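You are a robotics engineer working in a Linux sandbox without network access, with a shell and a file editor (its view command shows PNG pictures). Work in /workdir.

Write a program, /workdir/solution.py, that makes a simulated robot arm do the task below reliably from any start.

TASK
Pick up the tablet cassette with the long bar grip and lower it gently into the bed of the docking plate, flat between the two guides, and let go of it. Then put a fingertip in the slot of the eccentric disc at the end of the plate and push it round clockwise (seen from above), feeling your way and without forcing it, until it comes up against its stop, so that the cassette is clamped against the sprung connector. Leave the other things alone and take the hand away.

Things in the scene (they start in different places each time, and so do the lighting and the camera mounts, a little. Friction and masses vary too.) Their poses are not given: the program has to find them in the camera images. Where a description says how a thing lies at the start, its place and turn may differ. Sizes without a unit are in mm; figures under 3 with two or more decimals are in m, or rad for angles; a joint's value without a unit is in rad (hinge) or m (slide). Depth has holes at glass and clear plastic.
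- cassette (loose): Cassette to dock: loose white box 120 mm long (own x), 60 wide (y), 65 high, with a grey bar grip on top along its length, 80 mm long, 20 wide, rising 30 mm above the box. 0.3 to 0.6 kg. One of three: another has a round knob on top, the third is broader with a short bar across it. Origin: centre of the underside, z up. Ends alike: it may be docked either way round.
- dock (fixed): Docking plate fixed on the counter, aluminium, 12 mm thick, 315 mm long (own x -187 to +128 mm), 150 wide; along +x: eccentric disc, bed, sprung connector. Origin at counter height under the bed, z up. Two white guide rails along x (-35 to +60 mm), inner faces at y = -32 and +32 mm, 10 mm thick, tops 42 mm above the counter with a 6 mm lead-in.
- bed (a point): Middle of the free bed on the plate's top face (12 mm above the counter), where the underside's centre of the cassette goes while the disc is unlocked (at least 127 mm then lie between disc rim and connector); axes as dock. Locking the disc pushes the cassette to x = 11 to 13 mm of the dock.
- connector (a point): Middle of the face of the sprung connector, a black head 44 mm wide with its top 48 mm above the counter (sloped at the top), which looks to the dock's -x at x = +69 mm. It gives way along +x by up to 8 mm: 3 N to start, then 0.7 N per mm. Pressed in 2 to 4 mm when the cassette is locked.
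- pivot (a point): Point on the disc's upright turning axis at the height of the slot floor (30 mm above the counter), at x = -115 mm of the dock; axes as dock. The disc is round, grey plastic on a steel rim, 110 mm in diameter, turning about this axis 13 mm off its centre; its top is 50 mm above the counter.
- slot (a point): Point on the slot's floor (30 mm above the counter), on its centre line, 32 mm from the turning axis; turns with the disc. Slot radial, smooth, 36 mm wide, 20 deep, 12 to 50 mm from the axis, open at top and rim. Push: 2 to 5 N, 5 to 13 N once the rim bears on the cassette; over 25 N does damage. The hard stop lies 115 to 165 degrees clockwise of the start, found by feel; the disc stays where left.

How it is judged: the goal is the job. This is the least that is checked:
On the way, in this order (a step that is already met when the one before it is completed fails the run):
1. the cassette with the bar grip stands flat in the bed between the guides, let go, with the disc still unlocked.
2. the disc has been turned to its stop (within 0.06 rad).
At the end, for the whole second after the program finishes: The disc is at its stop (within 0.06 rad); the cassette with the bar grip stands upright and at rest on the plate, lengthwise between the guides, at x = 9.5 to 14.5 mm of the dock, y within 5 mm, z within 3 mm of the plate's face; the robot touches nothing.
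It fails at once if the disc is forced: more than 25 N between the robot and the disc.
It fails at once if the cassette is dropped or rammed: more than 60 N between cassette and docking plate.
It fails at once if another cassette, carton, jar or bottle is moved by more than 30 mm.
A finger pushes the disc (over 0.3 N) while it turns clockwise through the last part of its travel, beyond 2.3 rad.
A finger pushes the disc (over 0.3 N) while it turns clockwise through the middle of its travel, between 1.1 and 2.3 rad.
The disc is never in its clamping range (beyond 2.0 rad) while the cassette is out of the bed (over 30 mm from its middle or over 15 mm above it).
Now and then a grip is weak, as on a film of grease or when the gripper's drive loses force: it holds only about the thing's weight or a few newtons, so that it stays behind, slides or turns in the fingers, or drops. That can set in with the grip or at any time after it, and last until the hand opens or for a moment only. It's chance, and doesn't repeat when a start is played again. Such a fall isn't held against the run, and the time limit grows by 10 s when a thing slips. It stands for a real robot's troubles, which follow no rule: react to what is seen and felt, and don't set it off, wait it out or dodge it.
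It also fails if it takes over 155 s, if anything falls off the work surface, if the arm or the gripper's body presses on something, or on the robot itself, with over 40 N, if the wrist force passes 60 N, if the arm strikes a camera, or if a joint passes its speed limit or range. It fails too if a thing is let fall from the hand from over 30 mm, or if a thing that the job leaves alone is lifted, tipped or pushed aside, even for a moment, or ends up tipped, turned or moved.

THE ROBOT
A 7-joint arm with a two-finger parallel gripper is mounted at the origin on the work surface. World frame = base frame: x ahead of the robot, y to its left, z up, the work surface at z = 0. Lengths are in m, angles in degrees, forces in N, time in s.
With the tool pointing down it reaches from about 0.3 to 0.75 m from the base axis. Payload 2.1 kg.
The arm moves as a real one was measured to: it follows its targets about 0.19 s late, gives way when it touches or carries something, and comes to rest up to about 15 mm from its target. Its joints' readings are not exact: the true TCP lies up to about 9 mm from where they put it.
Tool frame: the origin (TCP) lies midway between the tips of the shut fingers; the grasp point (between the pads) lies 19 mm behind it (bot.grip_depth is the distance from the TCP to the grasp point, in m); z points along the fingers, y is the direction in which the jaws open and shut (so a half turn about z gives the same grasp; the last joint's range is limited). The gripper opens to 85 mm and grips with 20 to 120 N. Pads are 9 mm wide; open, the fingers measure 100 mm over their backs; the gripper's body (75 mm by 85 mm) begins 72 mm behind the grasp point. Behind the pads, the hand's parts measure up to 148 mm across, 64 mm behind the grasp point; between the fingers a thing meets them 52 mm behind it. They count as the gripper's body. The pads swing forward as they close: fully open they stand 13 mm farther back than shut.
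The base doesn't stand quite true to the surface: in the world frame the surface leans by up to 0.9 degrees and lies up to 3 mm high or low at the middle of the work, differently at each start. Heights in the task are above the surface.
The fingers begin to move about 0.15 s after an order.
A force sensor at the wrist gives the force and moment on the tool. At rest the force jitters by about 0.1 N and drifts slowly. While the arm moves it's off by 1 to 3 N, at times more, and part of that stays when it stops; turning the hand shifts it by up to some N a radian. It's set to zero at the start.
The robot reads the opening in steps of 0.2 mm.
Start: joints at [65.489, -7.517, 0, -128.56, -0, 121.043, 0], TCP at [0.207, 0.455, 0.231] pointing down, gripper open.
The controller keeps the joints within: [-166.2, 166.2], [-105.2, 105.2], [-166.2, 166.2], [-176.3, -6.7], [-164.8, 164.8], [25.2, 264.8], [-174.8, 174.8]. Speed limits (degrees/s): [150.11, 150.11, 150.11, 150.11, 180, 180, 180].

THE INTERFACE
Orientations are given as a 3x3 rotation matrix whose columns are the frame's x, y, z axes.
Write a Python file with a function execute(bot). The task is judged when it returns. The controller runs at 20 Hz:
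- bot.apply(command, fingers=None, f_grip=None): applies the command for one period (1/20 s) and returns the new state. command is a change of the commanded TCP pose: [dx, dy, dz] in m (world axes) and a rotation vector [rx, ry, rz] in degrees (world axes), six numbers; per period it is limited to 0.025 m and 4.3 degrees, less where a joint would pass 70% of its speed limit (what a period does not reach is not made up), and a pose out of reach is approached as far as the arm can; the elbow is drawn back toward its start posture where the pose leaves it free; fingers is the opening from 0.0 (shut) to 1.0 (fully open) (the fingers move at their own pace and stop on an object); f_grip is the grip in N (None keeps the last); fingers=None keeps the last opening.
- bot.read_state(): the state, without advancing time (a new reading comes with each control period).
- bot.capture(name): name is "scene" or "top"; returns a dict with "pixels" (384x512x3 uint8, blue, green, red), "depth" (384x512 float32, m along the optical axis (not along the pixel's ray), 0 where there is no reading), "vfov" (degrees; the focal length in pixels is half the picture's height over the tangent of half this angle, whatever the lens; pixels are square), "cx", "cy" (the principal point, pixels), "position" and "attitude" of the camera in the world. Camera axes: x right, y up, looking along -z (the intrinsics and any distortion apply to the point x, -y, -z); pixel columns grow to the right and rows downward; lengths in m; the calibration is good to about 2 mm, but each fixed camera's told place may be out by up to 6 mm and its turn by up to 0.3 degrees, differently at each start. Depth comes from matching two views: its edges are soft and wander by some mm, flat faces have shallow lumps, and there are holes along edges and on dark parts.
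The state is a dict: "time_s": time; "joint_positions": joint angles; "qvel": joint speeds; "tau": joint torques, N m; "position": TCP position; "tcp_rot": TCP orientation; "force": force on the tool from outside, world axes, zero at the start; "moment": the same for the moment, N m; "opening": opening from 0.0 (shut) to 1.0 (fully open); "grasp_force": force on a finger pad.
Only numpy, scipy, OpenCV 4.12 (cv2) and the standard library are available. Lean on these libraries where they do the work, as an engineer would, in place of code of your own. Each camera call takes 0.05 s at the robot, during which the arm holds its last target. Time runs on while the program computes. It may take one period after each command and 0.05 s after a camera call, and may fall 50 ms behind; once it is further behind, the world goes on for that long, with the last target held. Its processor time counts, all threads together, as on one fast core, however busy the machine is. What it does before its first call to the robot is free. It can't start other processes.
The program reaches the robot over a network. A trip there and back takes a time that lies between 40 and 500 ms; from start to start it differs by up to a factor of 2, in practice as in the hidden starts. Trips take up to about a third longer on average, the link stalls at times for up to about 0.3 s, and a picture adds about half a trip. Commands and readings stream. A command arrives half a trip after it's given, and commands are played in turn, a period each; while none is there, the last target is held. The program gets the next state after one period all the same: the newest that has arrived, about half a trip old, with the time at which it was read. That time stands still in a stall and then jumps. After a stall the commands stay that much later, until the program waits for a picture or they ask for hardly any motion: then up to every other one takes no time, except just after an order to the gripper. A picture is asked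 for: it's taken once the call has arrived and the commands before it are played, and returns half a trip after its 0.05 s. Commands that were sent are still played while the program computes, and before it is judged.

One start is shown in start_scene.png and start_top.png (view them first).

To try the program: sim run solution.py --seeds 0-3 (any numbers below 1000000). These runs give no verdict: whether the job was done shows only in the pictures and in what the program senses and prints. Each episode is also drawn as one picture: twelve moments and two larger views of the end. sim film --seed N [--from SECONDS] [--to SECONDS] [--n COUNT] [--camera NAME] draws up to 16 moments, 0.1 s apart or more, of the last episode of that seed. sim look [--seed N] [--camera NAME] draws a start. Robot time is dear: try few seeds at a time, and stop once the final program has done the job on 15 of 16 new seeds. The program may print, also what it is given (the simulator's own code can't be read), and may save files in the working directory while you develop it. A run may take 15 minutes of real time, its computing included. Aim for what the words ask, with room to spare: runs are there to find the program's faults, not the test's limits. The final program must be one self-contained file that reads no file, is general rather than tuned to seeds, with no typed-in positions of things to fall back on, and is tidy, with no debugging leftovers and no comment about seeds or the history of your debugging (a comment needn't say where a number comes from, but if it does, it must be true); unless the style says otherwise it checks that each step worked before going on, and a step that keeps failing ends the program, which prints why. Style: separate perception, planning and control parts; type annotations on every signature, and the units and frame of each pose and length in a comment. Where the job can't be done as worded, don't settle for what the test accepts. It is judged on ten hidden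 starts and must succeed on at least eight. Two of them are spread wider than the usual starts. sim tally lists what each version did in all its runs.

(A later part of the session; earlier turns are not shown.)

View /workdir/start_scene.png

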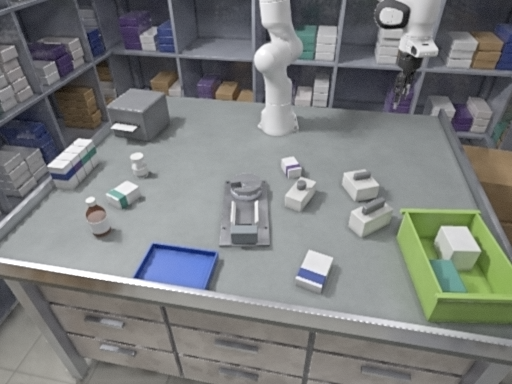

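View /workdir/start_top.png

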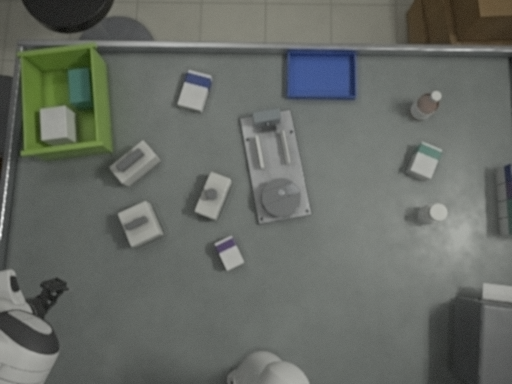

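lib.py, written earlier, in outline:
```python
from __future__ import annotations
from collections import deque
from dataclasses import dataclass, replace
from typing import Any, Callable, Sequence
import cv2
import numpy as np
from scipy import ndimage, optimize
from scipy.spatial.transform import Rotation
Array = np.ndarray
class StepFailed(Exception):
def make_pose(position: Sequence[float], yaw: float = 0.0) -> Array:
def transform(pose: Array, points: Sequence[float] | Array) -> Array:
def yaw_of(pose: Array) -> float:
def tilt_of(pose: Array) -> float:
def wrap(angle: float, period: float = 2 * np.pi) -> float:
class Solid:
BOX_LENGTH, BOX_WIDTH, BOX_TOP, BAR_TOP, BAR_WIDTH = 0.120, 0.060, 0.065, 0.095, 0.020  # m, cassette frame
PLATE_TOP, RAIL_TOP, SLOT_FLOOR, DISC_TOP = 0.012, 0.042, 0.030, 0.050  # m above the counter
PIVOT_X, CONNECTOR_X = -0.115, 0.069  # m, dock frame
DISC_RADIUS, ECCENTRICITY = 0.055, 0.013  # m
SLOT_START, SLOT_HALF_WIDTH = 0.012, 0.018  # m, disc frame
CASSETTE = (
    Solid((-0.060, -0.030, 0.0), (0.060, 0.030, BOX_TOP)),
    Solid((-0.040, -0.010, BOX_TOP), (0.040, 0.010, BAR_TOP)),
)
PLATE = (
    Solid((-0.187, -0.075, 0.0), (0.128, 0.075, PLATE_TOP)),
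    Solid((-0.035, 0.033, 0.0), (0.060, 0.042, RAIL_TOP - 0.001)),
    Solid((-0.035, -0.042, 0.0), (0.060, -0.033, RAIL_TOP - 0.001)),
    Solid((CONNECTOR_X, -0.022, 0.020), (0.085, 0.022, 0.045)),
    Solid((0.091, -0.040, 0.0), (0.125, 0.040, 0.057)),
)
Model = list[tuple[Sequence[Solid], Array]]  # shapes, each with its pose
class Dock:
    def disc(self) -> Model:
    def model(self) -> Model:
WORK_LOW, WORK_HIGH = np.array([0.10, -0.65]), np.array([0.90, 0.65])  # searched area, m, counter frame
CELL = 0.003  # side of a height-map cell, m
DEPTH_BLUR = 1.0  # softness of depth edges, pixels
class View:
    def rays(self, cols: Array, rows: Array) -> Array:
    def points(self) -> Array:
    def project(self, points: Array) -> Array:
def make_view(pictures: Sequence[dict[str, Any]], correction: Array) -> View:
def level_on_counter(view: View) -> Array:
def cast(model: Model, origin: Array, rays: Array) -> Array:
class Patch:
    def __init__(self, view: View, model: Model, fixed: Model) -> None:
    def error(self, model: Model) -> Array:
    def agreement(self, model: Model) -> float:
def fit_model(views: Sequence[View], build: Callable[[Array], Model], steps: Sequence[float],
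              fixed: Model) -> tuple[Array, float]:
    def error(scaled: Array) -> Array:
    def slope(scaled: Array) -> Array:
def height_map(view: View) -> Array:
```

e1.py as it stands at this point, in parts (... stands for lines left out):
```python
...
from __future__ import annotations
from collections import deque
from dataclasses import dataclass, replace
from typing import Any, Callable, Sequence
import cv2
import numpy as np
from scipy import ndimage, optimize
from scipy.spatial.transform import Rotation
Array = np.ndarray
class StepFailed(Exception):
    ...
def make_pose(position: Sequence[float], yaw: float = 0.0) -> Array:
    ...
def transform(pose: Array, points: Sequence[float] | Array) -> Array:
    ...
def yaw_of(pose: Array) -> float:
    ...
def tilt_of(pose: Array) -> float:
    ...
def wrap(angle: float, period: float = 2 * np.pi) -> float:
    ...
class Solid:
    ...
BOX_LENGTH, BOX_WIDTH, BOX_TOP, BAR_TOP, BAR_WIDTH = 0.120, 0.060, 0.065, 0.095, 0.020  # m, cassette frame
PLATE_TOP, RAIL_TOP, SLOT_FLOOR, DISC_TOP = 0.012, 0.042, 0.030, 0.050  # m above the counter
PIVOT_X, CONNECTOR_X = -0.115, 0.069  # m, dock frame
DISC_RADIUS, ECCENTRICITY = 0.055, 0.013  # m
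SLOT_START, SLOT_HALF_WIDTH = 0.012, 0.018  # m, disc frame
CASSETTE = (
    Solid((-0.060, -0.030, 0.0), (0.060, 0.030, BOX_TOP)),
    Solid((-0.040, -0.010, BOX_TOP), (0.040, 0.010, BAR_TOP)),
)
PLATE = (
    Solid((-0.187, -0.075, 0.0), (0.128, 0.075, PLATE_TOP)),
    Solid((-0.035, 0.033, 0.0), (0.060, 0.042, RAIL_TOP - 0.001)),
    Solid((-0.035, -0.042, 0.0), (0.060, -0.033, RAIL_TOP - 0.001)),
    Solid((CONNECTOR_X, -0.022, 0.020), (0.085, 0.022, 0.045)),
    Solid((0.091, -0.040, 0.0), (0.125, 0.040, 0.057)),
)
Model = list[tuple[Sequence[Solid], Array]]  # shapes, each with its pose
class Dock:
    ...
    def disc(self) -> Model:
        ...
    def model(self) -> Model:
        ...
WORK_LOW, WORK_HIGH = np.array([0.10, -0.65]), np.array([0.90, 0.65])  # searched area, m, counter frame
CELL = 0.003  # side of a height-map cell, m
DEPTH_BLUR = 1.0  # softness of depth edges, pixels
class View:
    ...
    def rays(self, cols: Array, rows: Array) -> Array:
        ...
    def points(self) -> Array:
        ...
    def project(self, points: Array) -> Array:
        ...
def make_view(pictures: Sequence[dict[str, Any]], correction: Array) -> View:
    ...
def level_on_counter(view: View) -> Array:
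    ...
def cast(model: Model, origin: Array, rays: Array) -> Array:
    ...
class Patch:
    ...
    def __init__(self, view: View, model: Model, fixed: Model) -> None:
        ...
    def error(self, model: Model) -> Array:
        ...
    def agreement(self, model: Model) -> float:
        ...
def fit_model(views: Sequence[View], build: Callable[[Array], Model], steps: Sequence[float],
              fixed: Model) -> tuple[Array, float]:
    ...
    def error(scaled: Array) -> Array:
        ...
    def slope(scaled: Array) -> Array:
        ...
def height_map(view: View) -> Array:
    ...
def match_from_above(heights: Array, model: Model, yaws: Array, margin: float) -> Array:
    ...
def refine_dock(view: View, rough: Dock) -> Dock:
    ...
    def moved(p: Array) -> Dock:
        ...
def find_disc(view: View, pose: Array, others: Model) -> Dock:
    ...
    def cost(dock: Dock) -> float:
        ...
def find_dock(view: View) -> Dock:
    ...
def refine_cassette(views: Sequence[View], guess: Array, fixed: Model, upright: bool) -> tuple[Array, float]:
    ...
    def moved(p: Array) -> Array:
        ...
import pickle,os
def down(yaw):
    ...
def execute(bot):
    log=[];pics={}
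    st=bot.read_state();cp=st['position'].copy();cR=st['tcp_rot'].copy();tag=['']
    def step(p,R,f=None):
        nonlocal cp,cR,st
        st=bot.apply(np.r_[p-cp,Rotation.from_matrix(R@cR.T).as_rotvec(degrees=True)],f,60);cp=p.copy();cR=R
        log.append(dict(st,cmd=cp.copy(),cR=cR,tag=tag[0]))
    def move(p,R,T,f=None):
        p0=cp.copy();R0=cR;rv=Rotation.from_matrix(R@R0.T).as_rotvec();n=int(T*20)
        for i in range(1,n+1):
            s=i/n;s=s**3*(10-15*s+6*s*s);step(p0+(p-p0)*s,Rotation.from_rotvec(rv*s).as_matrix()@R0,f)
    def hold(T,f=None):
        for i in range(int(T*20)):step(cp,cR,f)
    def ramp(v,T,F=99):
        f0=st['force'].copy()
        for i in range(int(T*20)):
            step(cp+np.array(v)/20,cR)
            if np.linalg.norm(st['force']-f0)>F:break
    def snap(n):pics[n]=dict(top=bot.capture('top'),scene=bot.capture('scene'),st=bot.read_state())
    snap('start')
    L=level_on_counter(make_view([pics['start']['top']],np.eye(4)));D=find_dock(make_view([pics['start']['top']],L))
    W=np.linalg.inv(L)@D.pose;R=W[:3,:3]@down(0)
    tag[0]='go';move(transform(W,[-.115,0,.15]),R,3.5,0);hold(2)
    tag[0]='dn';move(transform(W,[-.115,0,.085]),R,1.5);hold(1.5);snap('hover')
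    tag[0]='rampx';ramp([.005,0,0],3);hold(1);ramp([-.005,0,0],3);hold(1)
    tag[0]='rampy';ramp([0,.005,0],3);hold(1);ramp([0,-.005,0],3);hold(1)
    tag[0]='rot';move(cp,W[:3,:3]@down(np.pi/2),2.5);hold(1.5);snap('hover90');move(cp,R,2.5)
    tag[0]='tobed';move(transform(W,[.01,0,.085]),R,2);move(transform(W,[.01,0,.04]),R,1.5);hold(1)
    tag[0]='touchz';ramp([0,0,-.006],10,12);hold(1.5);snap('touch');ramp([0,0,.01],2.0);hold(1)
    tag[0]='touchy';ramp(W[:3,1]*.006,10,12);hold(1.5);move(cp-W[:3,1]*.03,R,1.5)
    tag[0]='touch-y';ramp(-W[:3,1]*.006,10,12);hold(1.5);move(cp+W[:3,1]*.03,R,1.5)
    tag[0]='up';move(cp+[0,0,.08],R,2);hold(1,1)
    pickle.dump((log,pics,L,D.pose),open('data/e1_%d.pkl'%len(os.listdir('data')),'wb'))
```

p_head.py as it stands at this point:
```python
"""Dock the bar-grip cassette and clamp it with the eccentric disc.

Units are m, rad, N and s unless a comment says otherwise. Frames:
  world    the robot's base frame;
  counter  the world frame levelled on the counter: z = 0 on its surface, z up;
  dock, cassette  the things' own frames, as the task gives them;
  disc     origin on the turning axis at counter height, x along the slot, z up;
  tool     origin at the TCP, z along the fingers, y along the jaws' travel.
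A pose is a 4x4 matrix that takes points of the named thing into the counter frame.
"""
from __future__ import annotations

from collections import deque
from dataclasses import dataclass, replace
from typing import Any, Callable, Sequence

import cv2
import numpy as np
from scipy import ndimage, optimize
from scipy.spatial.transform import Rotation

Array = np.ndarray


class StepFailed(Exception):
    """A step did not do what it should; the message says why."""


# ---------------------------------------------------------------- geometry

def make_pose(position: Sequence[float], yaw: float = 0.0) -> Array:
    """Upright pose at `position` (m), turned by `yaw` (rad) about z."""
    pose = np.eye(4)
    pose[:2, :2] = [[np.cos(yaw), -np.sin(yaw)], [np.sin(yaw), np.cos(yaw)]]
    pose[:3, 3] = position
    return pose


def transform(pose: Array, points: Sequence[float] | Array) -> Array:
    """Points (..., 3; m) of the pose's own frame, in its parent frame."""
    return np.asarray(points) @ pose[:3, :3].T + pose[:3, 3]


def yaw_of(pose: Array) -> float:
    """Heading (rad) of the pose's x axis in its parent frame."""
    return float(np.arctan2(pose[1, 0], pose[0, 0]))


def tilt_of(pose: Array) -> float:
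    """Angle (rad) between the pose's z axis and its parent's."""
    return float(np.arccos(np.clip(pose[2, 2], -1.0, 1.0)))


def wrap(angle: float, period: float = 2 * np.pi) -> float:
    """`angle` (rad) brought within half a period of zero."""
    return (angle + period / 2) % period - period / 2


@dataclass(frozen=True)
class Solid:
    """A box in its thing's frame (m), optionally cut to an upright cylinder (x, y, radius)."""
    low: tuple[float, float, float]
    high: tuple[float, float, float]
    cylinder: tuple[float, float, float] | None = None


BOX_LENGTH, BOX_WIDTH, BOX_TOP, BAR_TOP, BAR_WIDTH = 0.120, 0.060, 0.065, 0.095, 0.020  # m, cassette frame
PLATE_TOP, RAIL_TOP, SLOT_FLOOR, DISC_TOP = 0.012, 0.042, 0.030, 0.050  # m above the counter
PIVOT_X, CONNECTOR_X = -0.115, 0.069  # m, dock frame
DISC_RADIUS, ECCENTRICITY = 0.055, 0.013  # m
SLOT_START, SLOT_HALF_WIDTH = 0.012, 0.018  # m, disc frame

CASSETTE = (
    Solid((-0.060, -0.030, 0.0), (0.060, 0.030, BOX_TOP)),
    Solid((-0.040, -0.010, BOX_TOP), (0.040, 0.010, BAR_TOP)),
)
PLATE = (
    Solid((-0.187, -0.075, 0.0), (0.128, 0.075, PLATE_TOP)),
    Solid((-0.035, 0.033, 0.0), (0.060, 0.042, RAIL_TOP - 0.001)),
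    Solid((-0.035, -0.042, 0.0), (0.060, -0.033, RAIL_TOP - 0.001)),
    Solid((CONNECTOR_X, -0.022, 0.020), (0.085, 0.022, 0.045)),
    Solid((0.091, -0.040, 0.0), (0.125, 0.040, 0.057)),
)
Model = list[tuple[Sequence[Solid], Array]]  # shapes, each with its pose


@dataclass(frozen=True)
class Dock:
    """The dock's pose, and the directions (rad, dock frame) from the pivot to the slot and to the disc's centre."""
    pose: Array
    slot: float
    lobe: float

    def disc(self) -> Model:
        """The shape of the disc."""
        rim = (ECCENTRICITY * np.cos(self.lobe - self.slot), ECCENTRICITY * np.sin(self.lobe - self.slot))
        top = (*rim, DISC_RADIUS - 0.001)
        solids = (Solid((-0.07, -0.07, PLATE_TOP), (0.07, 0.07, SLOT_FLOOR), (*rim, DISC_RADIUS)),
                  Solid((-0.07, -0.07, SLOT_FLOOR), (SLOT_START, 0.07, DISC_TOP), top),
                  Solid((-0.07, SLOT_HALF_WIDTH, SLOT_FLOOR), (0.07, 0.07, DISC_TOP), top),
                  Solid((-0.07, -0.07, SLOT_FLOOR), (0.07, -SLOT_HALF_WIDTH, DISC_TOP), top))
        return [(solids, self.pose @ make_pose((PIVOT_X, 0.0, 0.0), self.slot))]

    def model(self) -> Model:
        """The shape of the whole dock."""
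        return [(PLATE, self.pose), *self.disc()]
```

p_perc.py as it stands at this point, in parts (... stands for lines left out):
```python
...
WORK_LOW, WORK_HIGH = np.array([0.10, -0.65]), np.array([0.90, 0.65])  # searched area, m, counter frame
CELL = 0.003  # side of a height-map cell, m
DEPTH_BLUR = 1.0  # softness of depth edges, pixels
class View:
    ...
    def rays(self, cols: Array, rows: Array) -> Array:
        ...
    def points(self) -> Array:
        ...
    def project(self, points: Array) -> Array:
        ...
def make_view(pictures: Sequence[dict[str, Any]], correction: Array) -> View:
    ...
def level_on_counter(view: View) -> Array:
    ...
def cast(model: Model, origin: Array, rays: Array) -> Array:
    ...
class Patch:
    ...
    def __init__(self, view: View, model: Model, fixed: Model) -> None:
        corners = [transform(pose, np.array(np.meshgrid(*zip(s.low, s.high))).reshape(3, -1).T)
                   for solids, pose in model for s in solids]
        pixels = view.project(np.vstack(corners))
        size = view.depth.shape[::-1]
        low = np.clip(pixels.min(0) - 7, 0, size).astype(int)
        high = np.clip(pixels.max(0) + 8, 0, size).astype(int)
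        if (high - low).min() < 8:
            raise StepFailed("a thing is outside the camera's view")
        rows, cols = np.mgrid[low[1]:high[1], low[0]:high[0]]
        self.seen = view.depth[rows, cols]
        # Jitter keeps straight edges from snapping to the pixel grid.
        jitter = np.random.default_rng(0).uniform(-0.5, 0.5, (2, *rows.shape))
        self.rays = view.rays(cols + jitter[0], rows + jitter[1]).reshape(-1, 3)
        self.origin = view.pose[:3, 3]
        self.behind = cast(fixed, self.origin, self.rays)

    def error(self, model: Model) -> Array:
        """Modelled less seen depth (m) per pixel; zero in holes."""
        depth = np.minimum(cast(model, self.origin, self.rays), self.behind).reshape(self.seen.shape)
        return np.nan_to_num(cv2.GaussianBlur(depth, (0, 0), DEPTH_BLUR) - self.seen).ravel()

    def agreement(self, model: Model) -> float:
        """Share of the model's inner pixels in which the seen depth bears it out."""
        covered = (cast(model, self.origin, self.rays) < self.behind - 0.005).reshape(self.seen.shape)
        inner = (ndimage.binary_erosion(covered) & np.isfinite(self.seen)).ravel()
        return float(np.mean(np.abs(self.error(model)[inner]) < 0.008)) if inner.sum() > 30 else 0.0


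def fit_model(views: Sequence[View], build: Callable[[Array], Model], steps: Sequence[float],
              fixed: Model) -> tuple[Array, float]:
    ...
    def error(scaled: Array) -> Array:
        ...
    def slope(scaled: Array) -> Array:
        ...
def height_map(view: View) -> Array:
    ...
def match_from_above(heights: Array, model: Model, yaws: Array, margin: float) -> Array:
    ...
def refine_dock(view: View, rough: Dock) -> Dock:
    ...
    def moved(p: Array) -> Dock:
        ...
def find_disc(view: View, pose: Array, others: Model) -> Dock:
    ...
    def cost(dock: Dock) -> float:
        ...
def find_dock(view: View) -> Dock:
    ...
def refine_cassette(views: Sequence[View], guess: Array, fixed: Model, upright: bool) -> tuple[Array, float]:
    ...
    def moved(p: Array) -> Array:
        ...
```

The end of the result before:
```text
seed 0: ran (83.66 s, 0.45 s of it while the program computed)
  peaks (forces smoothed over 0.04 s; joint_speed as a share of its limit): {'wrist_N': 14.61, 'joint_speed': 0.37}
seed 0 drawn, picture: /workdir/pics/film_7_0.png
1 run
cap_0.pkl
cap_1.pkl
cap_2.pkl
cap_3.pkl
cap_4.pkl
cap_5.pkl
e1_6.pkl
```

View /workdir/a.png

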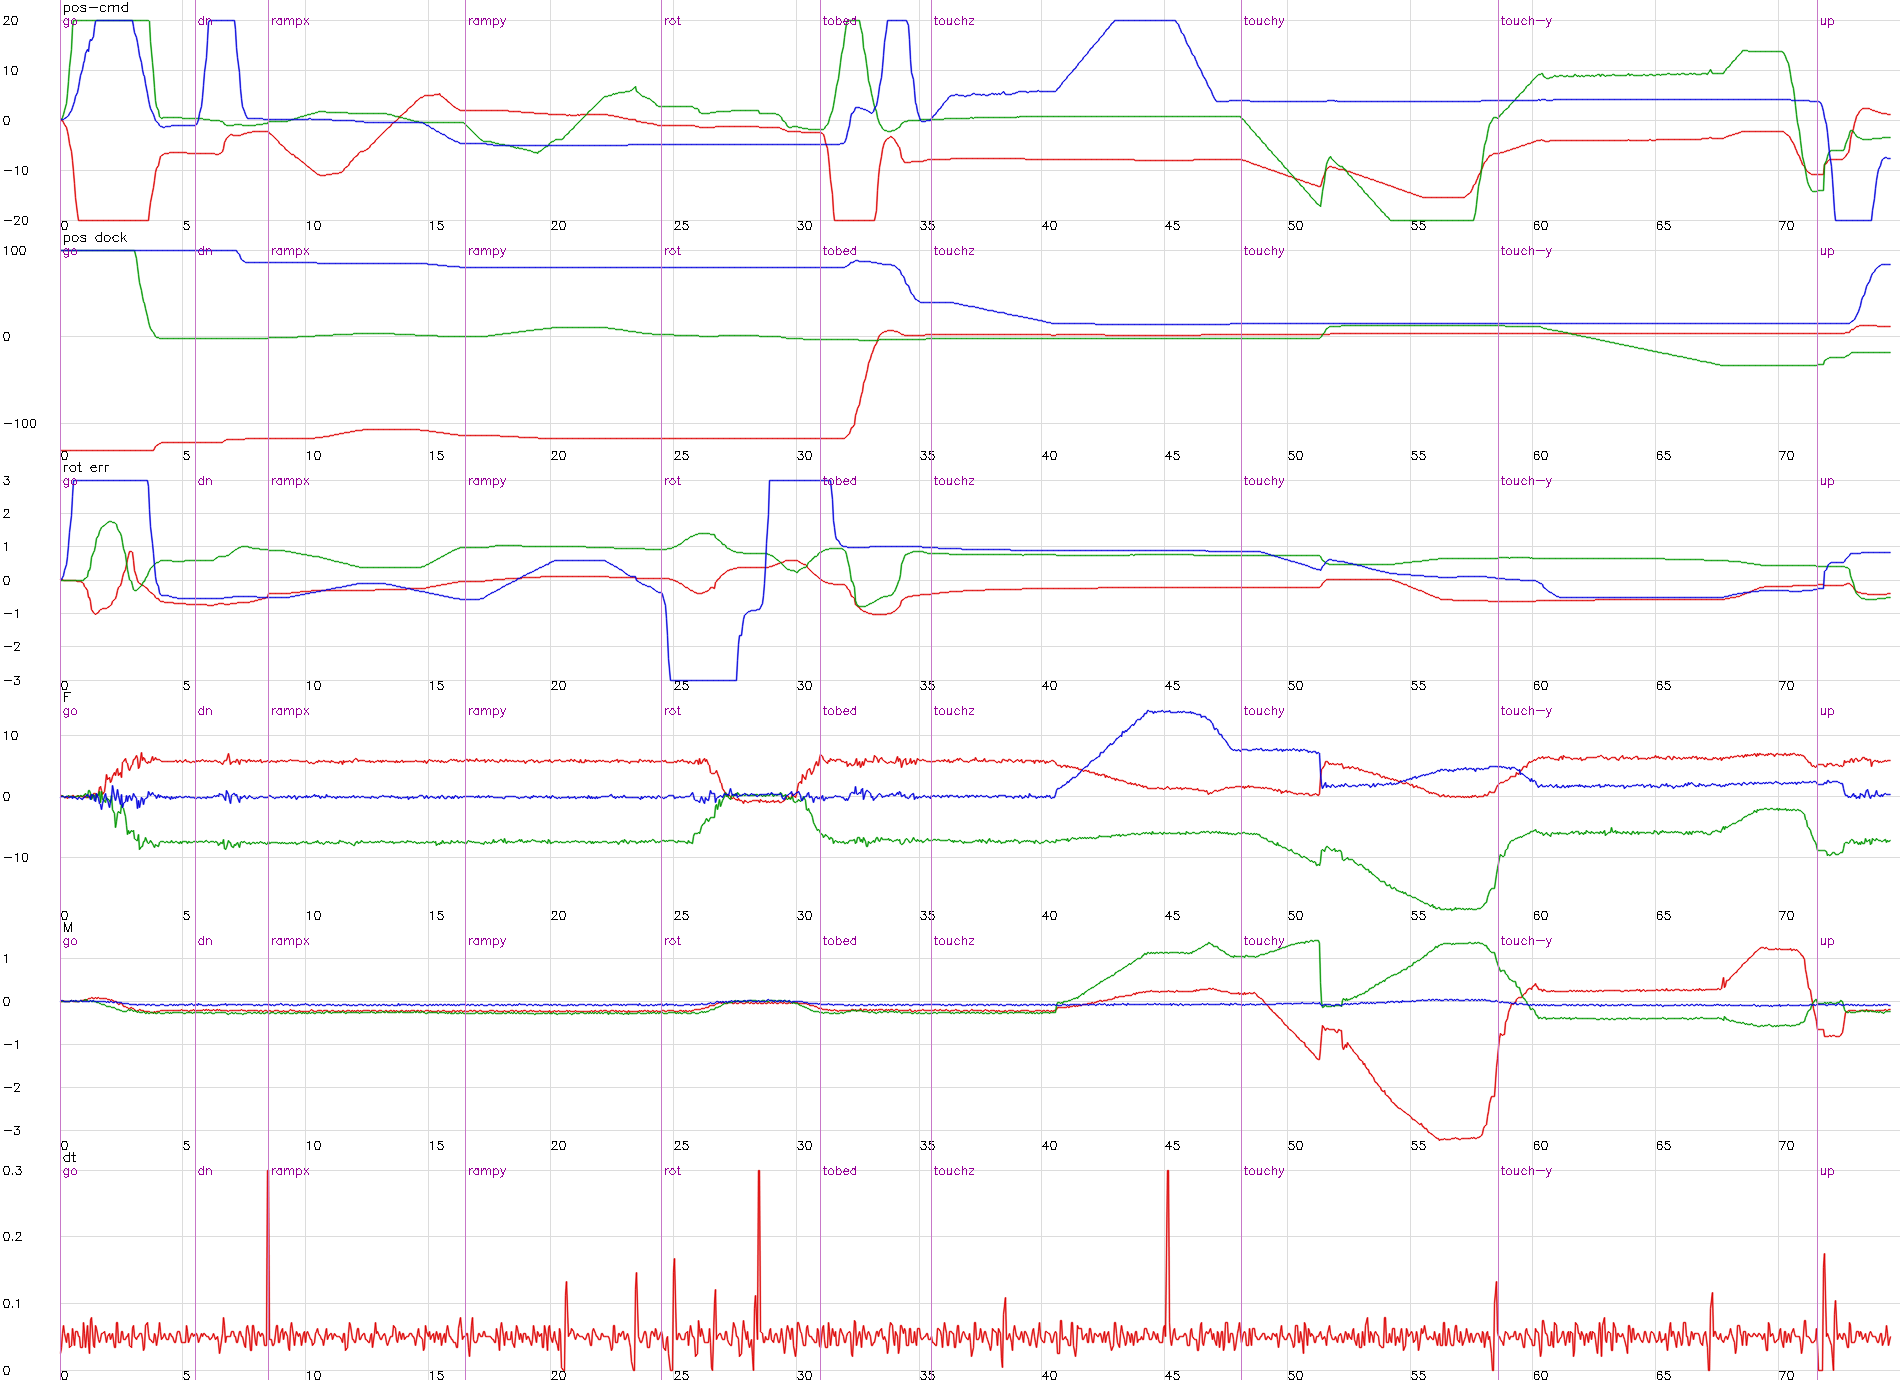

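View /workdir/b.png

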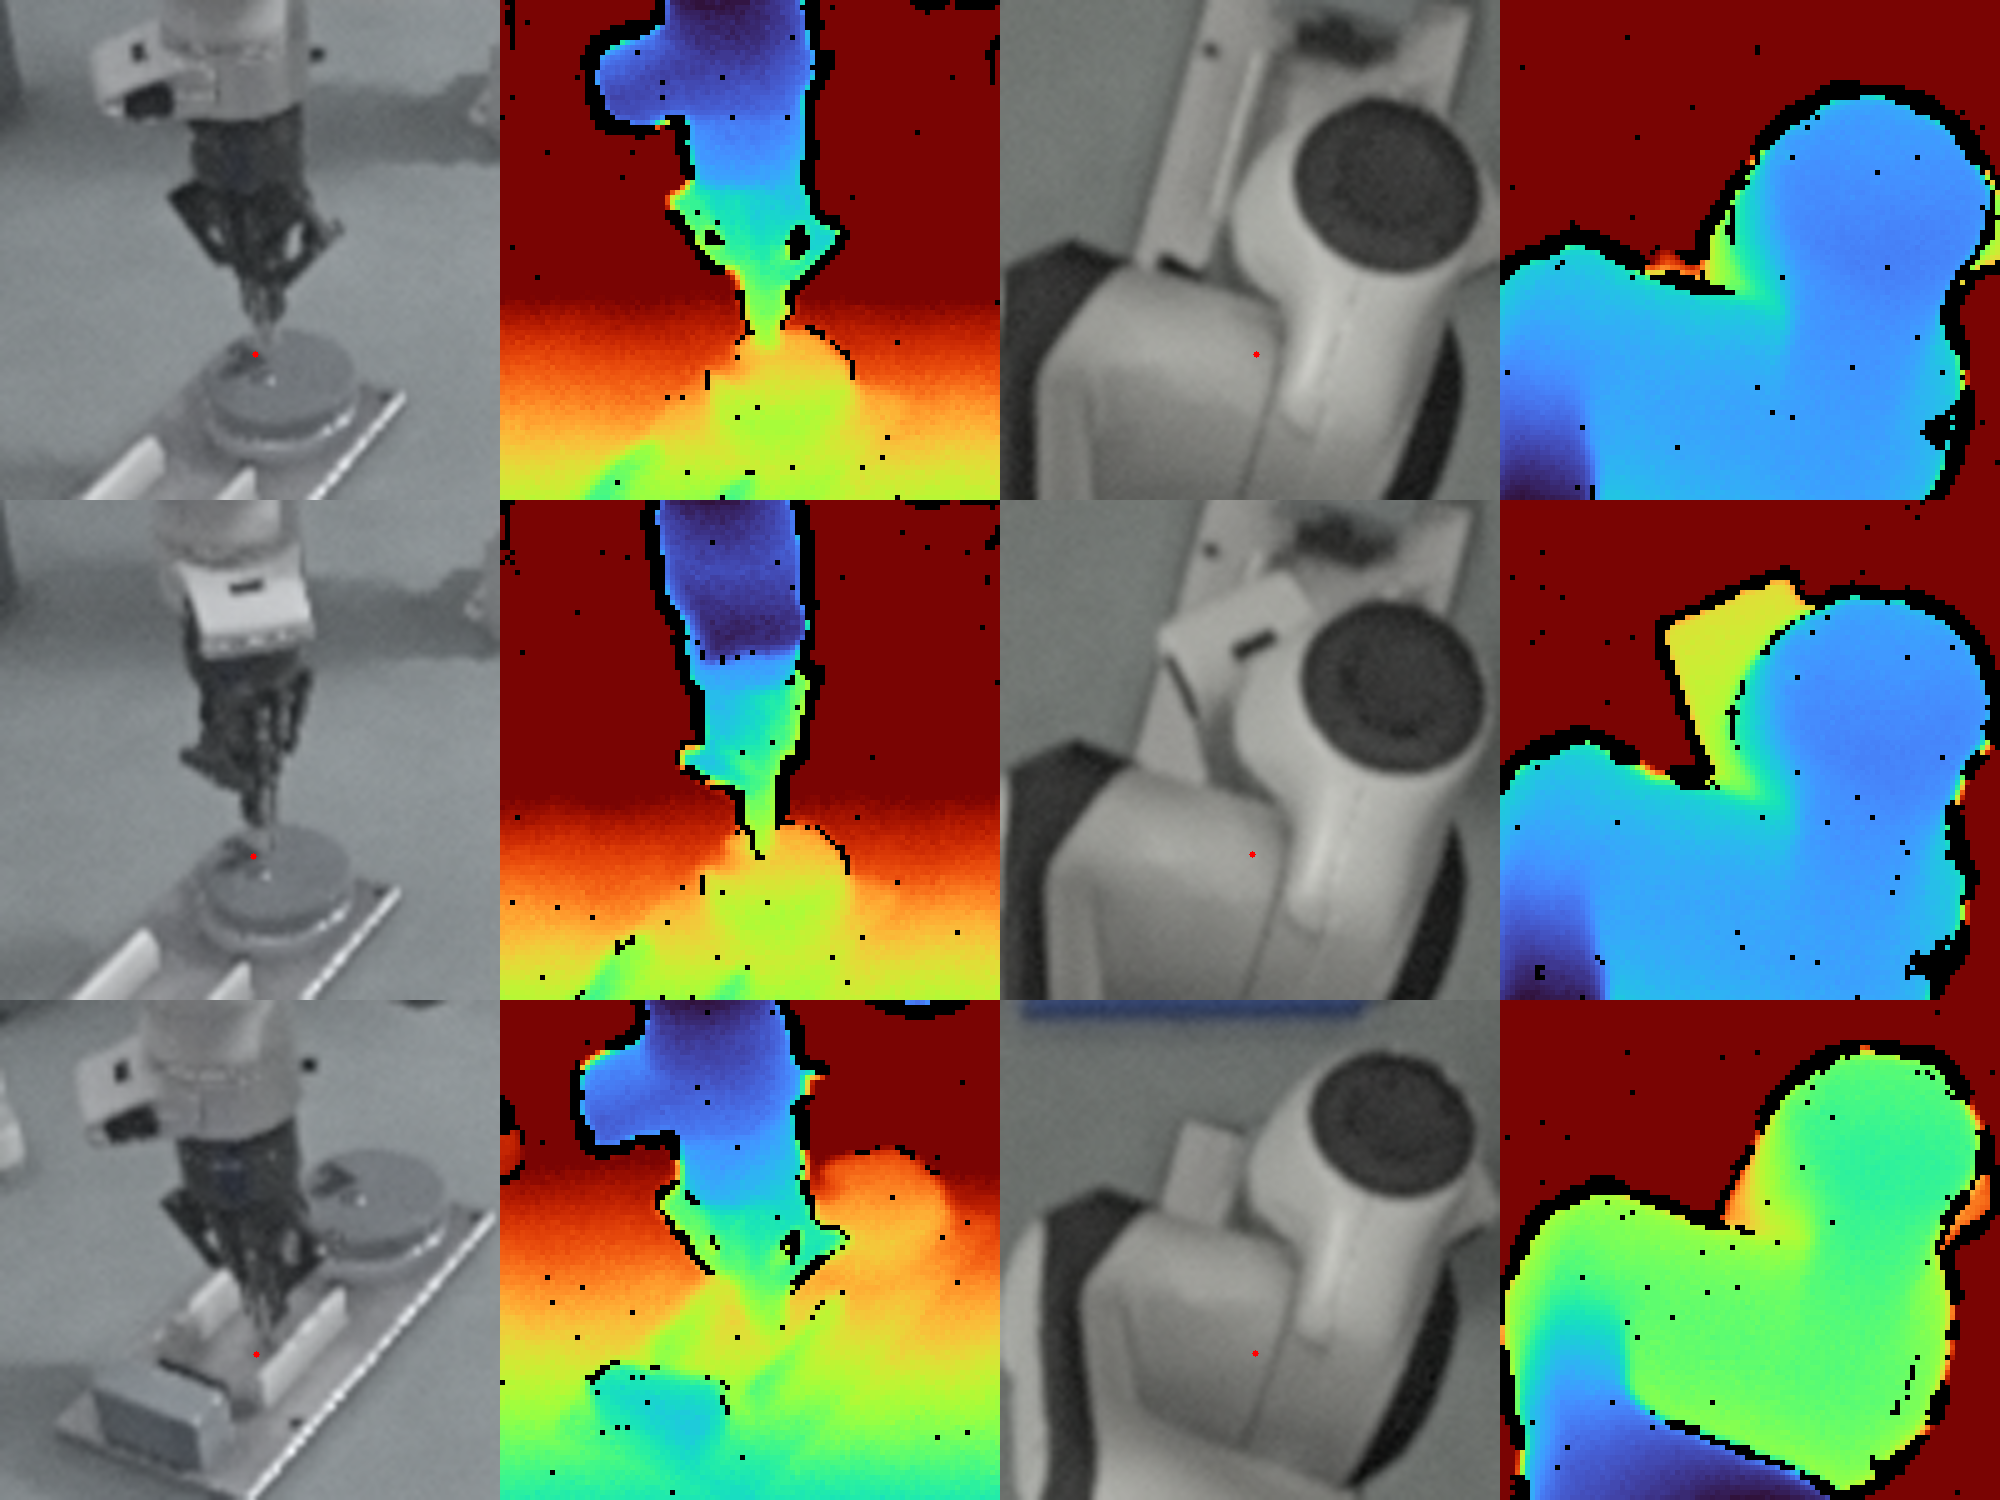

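```bash
cd /workdir; cat > e2.py <<'E'
exec(open('/workdir/e1.py').read().split("    tag[0]='go'")[0]+'''
    move(np.array([.5,0.0,.17]),down(0),3.5,0)
    for k,y in enumerate([0,-45,-90,-135,-160,45,90,135]):
        move(cp,down(np.radians(y)),1.3 if k!=5 else 4.5);hold(.5);pics[y]=dict(scene=bot.capture('scene'),st=bot.read_state())
    move(np.array([.40,-0.05,.04]),down(0),3);hold(1)
    tag[0]='touchz';ramp([0,0,-.012],10,4);hold(.5);pics['touch']=dict(scene=bot.capture('scene'),st=bot.read_state())
    ramp([0,0,.04],2.0)
    pickle.dump((log,pics,L,D.pose),open('data/e2.pkl','wb'))
''')
E
python3 - <<'E'
s=open('/workdir/e2.py').read()
body=s.split("+'''")[1].split("''')")[0]
open('/workdir/e2.py','w').write(open('/workdir/e1.py').read().split("    tag[0]='go'")[0]+body)
E
sim run e2.py --seeds 1
cat > t3.py <<'E'
import pickle
from lib import *
log,pics,L,D=pickle.load(open('data/e2.pkl','rb'))
L=level_on_counter(make_view([pics['start']['scene']],np.eye(4)))
ims=[];A=[]
for k,p in pics.items():
    if k=='start':continue
    v=make_view([p['scene']],L);T=make_pose(p['st']['position']);T[:3,:3]=p['st']['tcp_rot'];T=L@T
    P=transform(np.linalg.inv(T),v.points().reshape(-1,3));P=P[(abs(P[:,0])<.13)&(abs(P[:,1])<.13)&(P[:,2]>-.25)&(P[:,2]<.02)]
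    print(k,T[:3,3],len(P));A.append((P,T))
    u,w=v.project(T[:3,3]).astype(int);ims.append(cv2.resize(p['scene']['pixels'][w-70:w+10,u-35:u+35],None,fx=5,fy=5,interpolation=2))
cv2.imwrite('b.png',np.vstack([np.hstack(ims[:4]),np.hstack(ims[4:8])]))
# common offset from a circle fit on the flange
def res(x):
    r=[]
    for P,T in A[:-1]:
        Q=P-T[:3,:3].T@np.r_[x[:2],0];Q=Q[(Q[:,2]<-.115)&(Q[:,2]>-.135)];r.append(np.hypot(Q[:,0],Q[:,1])-x[2])
    return np.concatenate(r)
x=optimize.minimize(lambda x:np.minimum(abs(res(x/1e3)),.006).mean()*1e3,[1,1,38],method='Nelder-Mead').x;print(x)
Q=np.vstack([P-T[:3,:3].T@np.r_[x[:2]/1e3,0] for P,T in A[:-1]])
def sc(a,b,lo):
    im=np.full((800,600,3),255,'u1')
    for g in range(-200,300,20):
        cv2.line(im,(300+g*3,0),(300+g*3,800),(200,200,255));cv2.line(im,(0,lo+g*3),(600,lo+g*3),(200,200,255));cv2.putText(im,str(g),(0,lo+g*3),0,.4,(0,0,200))
    for i,j in zip(a,b):cv2.circle(im,(int(300+i*3e3),int(lo+j*3e3)),1,(0,0,0),-1)
    return im
s=(Q[:,2]<-.1)&(Q[:,2]>-.135)
cv2.imwrite('a.png',np.hstack([sc(Q[:,0],Q[:,2],720),sc(Q[:,1],Q[:,2],720),sc(Q[s,0],Q[s,1],400)]))
E
python3 t3.py
```

View /workdir/a.png

View /workdir/b.png

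```text
seed 1: ran (49.13 s, 0.5 s of it while the program computed)
  peaks (forces smoothed over 0.04 s; joint_speed as a share of its limit): {'wrist_N': 2.77, 'joint_speed': 0.7}
seed 1 drawn, picture: /workdir/pics/film_8_1.png
1 run
0 [ 0.49115217 -0.00219231  0.17170752] 1844
-45 [ 0.49118131 -0.00310664  0.17142658] 1681
-90 [ 0.49146266 -0.00311334  0.17112333] 1267
-135 [ 0.49180809 -0.00298854  0.17092287] 1511
-160 [ 0.49194628 -0.00282877  0.17089301] 1579
45 [ 0.34269912 -0.18594968  0.25736295] 1446
90 [ 0.34019646 -0.18170163  0.26102315] 1567
135 [ 0.33843379 -0.17929022  0.26052747] 1533
touch [ 0.16318357 -0.27486298  0.05474113] 778
[ 2.70436047  1.65841513 32.33980723]
```

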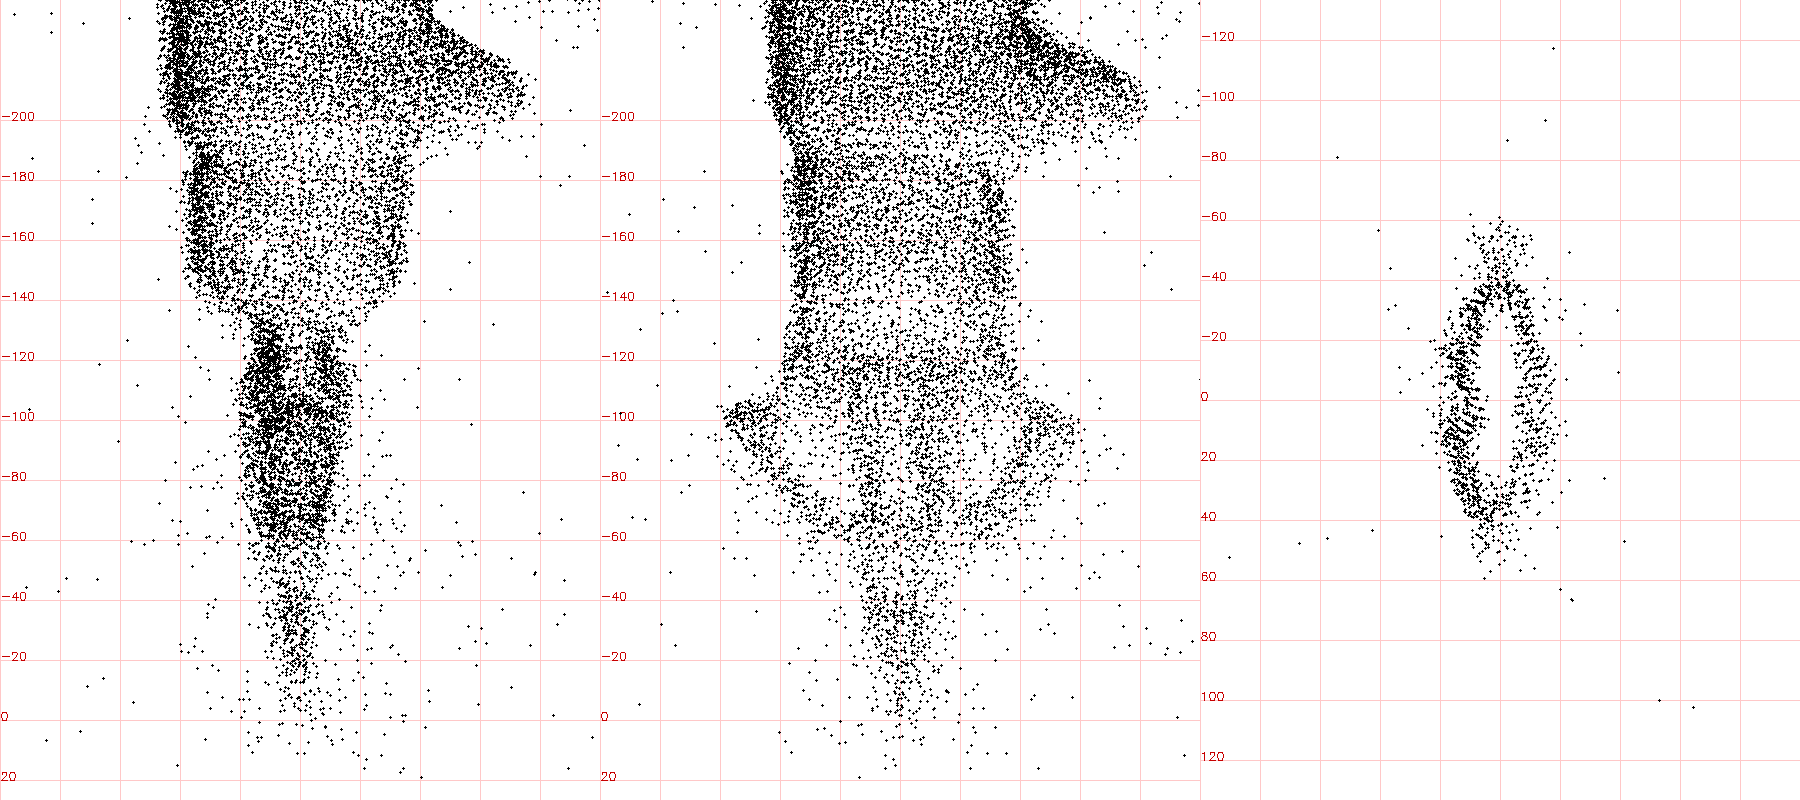

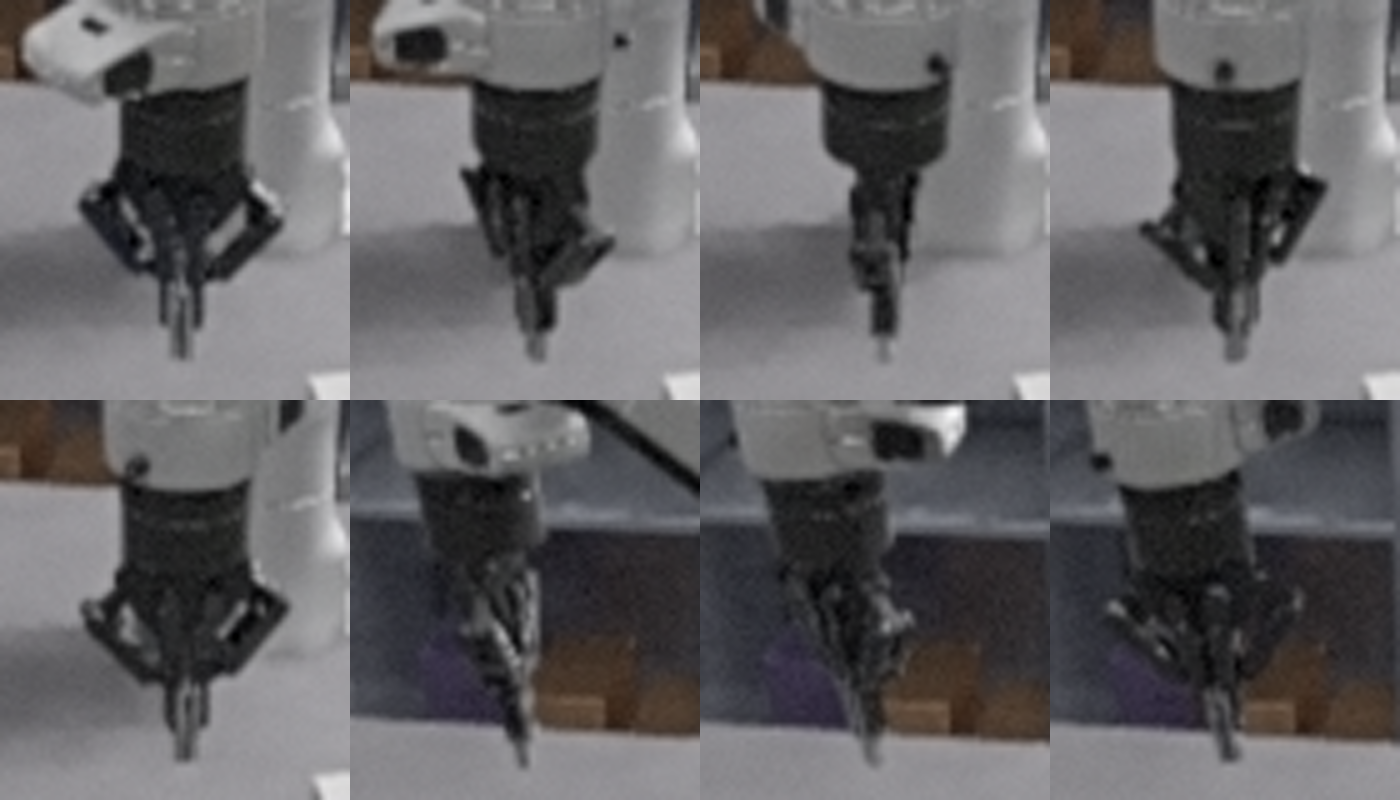

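```bash
cd /workdir; python3 - <<'E'
s=open('p_head.py').read()
s=s.replace("Model = list[",'''SHUT_HAND = (  # tool frame
    Solid((-0.05, -0.05, -0.260), (0.05, 0.05, -0.195), (0.0, 0.0, 0.043)),
    Solid((-0.05, -0.05, -0.195), (0.05, 0.05, -0.138), (0.0, 0.0, 0.037)),
    Solid((-0.015, -0.038, -0.138), (0.015, 0.038, -0.105)),
    Solid((-0.018, -0.020, -0.115), (0.018, 0.020, -0.064)),
    Solid((-0.009, -0.059, -0.106), (0.009, 0.059, -0.088)),
    Solid((-0.011, -0.048, -0.088), (0.011, 0.048, -0.074)),
    Solid((-0.011, -0.035, -0.074), (0.011, 0.035, -0.059)),
    Solid((-0.007, -0.013, -0.059), (0.007, 0.013, -0.022)),
    Solid((-0.0045, -0.007, -0.022), (0.0045, 0.007, 0.0)),
)
Model = list[''')
open('p_head.py','w').write(s)
E
cat p_head.py p_perc.py > lib.py
cat > t4.py <<'E'
import pickle,time
from lib import *
np.set_printoptions(precision=1,suppress=True,linewidth=200)
ims=[]
def colour(v,T,x0):
    p=Patch(v,[(SHUT_HAND[1:],T)],[])
    px=v.project(p.origin+p.rays).reshape(*p.seen.shape,2).round().astype(int);g=v.grey[px[...,1],px[...,0]]
    def sil(x):
        M=make_pose(x)@T
        return (cast([(SHUT_HAND[1:],M)],p.origin,p.rays)<np.minimum(p.behind-1e-4,cast([(SHUT_HAND[:1],M)],p.origin,p.rays))).reshape(g.shape)
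    m=sil(x0);d=np.median(g[m]);b=np.median(g[~m]);dark=np.clip(((b+d)/2-g)/(b-d)*2+.5,0,1)
    A=v.pose[:3,:2]
    r=optimize.minimize(lambda u:((cv2.GaussianBlur(sil(x0+A@u/1e3).astype(float),(0,0),.7)-dark)**2).sum(),[0,0],method='Nelder-Mead',options=dict(initial_simplex=[[0,0],[3,0],[0,3]],xatol=.2,fatol=.1))
    return r.x,np.abs(sil(x0+A@r.x/1e3)-dark)
for f,keys in(('e1_6',['hover','hover90','touch']),('e2',[0,-45,-90,-135,-160])):
    log,pics,L,D=pickle.load(open(f'data/{f}.pkl','rb'))
    dock=find_dock(make_view([pics['start']['top']],L))
    Ls=level_on_counter(make_view([pics['start']['scene']],np.eye(4)));d2=refine_dock(make_view([pics['start']['scene']],Ls),dock)
    Ls=dock.pose@np.linalg.inv(d2.pose)@Ls
    if f=='e1_6':
        P=transform(np.linalg.inv(dock.pose)@L,np.array([l['position'] for l in log]));print(P[[820,1060,1130,1370,1400]]*1e3)
    for k in keys:
        p=pics[k];v=make_view([p['scene']],Ls);T=make_pose(p['st']['position']);T[:3,:3]=p['st']['tcp_rot'];T=L@T
        t=time.time();x,a=fit_model([v],lambda x:[(SHUT_HAND,make_pose(x)@T)],[.0015]*3,dock.model());t=time.time()-t
        u,e2=colour(v,T,x)
        print(k,x@dock.pose[:3,:3]*1e3,round(a,2),round(t,2),'colour',u,(x+v.pose[:3,:2]@u/1e3)@dock.pose[:3,:3]*1e3)
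        m=[(SHUT_HAND,make_pose(x)@T)];q=Patch(v,m,dock.model());e=q.error(m).reshape(q.seen.shape)
        ims.append(np.vstack([cv2.resize(np.clip(128+e*1e3*8,0,255).astype('u1'),(240,400),interpolation=0),cv2.resize((e2*255).astype('u1'),(240,400),interpolation=0)]))
cv2.imwrite('a.png',np.hstack(ims))
E
python3 t4.py
```

View /workdir/a.png

```text
[[  2.3  -1.9  15. ]
 [  3.4  12.9  15. ]
 [  3.5  13.5  15. ]
 [  3.8 -33.   15. ]
 [  3.8 -33.1  15. ]]
hover [ 4.3 10.2 15.9] 0.64 0.07 colour [ 0.5 -8.2] [ 8.8 13.   9.6]
hover90 [ 9.1 13.2 47. ] 0.32 0.09 colour [  4.3 -42.7] [31.8 29.3 14.3]
touch [ 8.  10.5 53.2] 0.54 0.09 colour [  8.1 -35.2] [24.7 27.9 26.2]
0 [-1.1 11.   4. ] 0.61 0.05 colour [-2.  -2.8] [0.3 8.7 1.8]
-45 [-1.9 11.4 34.6] 0.65 0.09 colour [ -2.  -31.7] [17.6  7.   9.8]
-90 [-0.9 12.6 30.6] 0.67 0.07 colour [ -2.6 -25. ] [14.3  8.1 11. ]
-135 [-2.4 11.9 11.7] 0.66 0.06 colour [ 0.  -9.4] [ 3.4 11.2  4.3]
-160 [-3.  12.3  5.5] 0.7 0.06 colour [-3.1 -5.3] [-0.1  8.8  1.4]
```

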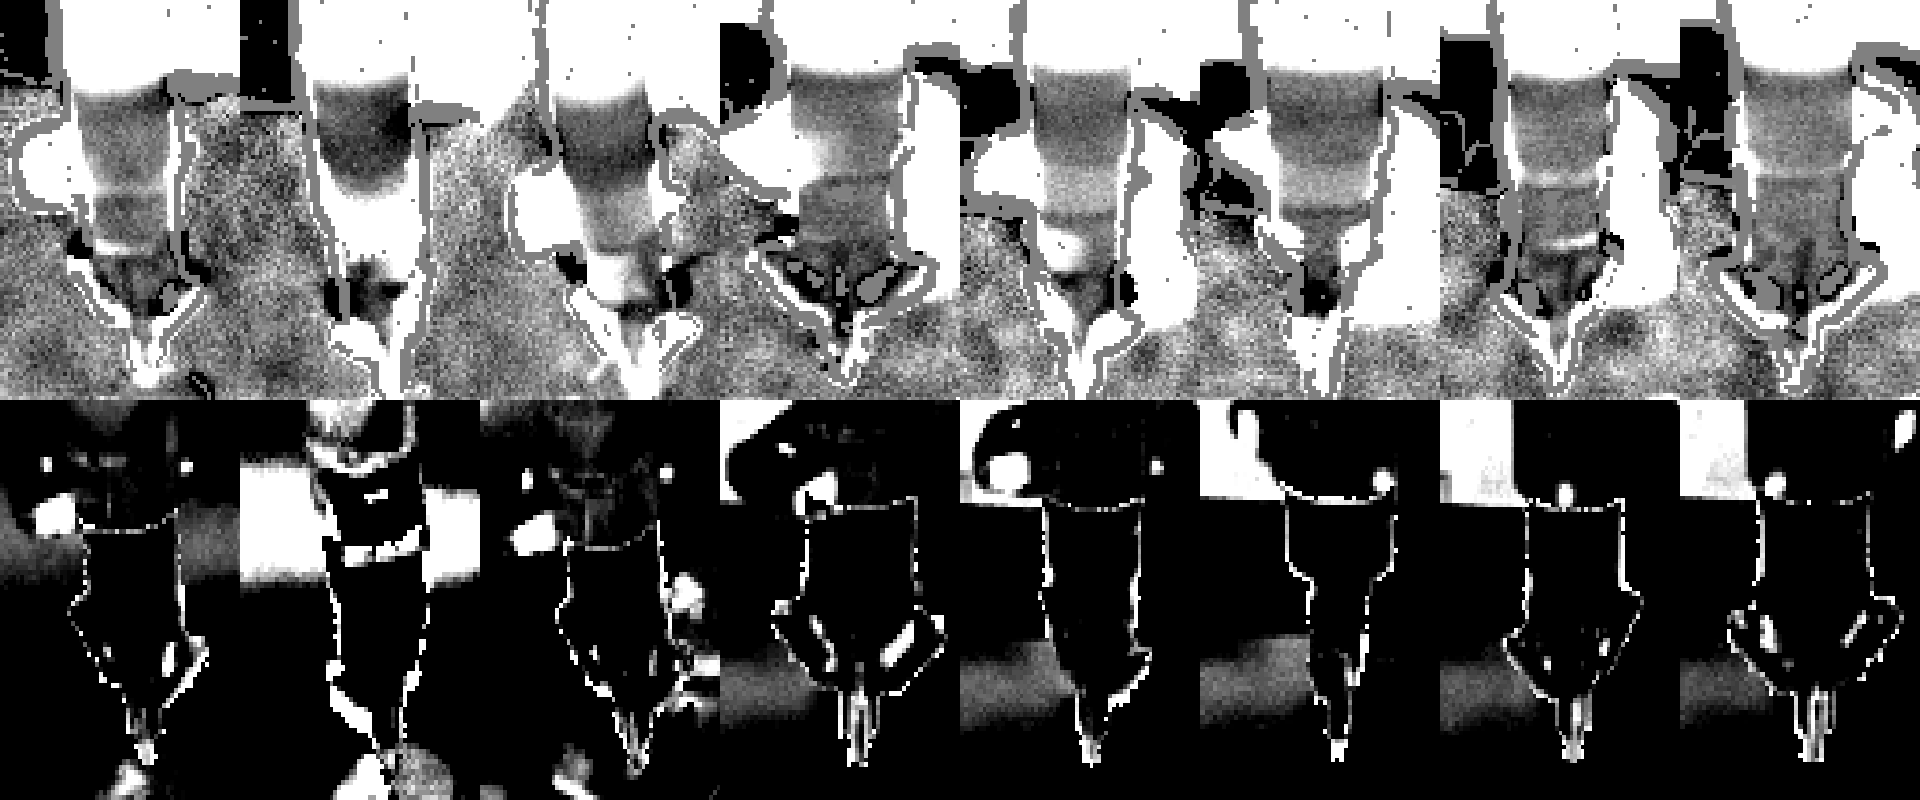

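```bash
cd /workdir; python3 - <<'E'
s=open('p_head.py').read()
a=s.index('SHUT_HAND');b=s.index('Model = list[')
s=s[:a]+'''SHUT_HAND = (  # its dark parts, tool frame
    Solid((-0.05, -0.05, -0.195), (0.05, 0.05, -0.138), (0.0, 0.0, 0.037)),
    Solid((-0.015, -0.038, -0.138), (0.015, 0.038, -0.105)),
    Solid((-0.018, -0.020, -0.115), (0.018, 0.020, -0.064)),
    Solid((-0.007, -0.061, -0.106), (0.007, 0.061, -0.092)),
    Solid((-0.009, -0.055, -0.092), (0.009, 0.055, -0.082)),
    Solid((-0.010, -0.046, -0.082), (0.010, 0.046, -0.072)),
    Solid((-0.010, -0.036, -0.072), (0.010, 0.036, -0.060)),
    Solid((-0.007, -0.013, -0.060), (0.007, 0.013, -0.025)),
)
'''+s[b:]
open('p_head.py','w').write(s)
s=open('p_perc.py').read()
s=s.replace("        self.seen = view.depth[rows, cols]\n","        self.seen, self.grey = view.depth[rows, cols], view.grey[rows, cols]\n")
s=s.replace('''    def agreement(self''','''    def cover(self, model: Model) -> Array:
        """Which pixels the model fills."""
        return (cast(model, self.origin, self.rays) < self.behind - 0.005).reshape(self.seen.shape)

    def agreement(self''').replace('''        covered = (cast(model, self.origin, self.rays) < self.behind - 0.005).reshape(self.seen.shape)
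        inner = (ndimage.binary_erosion(covered) &''','''        inner = (ndimage.binary_erosion(self.cover(model)) &''')
s+='''def locate_hand(view: View, tool: Array) -> Array | None:
    """How far (m, counter frame) the shut hand is seen from the tool pose; None if it is not made out.

    Its dark outline places it across the line of sight, and the depth of its body along it.
    """
    sight = transform(tool, (0.0, 0.0, -0.12)) - view.pose[:3, 3]
    along = sight / (sight @ -view.pose[:3, 2])
    across = view.pose[:3, :2] * 0.001
    shift = np.zeros(3)

    def hand(extra: Array, solids: Sequence[Solid] = SHUT_HAND) -> Model:
        return [(solids, make_pose(shift + extra) @ tool)]

    for _ in range(2):
        patch = Patch(view, hand(np.zeros(3)), [])
        cover = patch.cover(hand(np.zeros(3)))
        dark, light = np.percentile(patch.grey[cover], 35), np.median(patch.grey[~cover])
        darkness = np.clip(1.5 - 2 * (patch.grey - dark) / max(light - dark, 10.0), 0.0, 1.0)
        # The wrist hides the top of the body, so only the rows below that count.
        top = int(np.flatnonzero(cover.any(1))[0]) + 20

        def mismatch(millimetres: Array) -> float:
            outline = cv2.GaussianBlur(patch.cover(hand(across @ millimetres)).astype(float), (0, 0), 0.7)
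            return float(((outline - darkness)[top:] ** 2).sum())

        best = optimize.minimize(mismatch, np.zeros(2), method="Nelder-Mead", options={
            "initial_simplex": [[0, 0], [5, 0], [0, 5]], "xatol": 0.3, "fatol": 0.3})
        shift = shift + across @ best.x
        body = hand(np.zeros(3), SHUT_HAND[:3])
        inner = ndimage.binary_erosion(patch.cover(body), iterations=3) & np.isfinite(patch.seen) & (darkness > 0.5)
        if inner.sum() < 30:
            return None
        shift = shift - along * np.median(patch.error(hand(np.zeros(3)))[inner.ravel()])
    return shift if np.linalg.norm(shift) < 0.03 else None


'''
open('p_perc.py','w').write(s)
s=open('t4.py').read()
s=s[:s.index("        t=time.time();x,a")]+'''        t=time.time();x=locate_hand(v,T);print(k,x@dock.pose[:3,:3]*1e3,time.time()-t)
'''
open('t4.py','w').write(s)
E
cat p_head.py p_perc.py > lib.py; python3 t4.py
```

```text
[[  2.3  -1.9  15. ]
 [  3.4  12.9  15. ]
 [  3.5  13.5  15. ]
 [  3.8 -33.   15. ]
 [  3.8 -33.1  15. ]]
hover [1.4 6.4 3.6] 0.03491568565368652
hover90 [1.2 9.2 8.3] 0.027940750122070312
touch [0.5 7.9 3.9] 0.038333892822265625
0 [-6.1 10.4 -2.6] 0.03847527503967285
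-45 [-6.5  9.5  0.1] 0.048133134841918945
-90 [-5.5 10.6  4.3] 0.03196597099304199
-135 [-6.9 11.9  0. ] 0.043144941329956055
-160 [-6.2 10.8 -2.4] 0.04327201843261719
```

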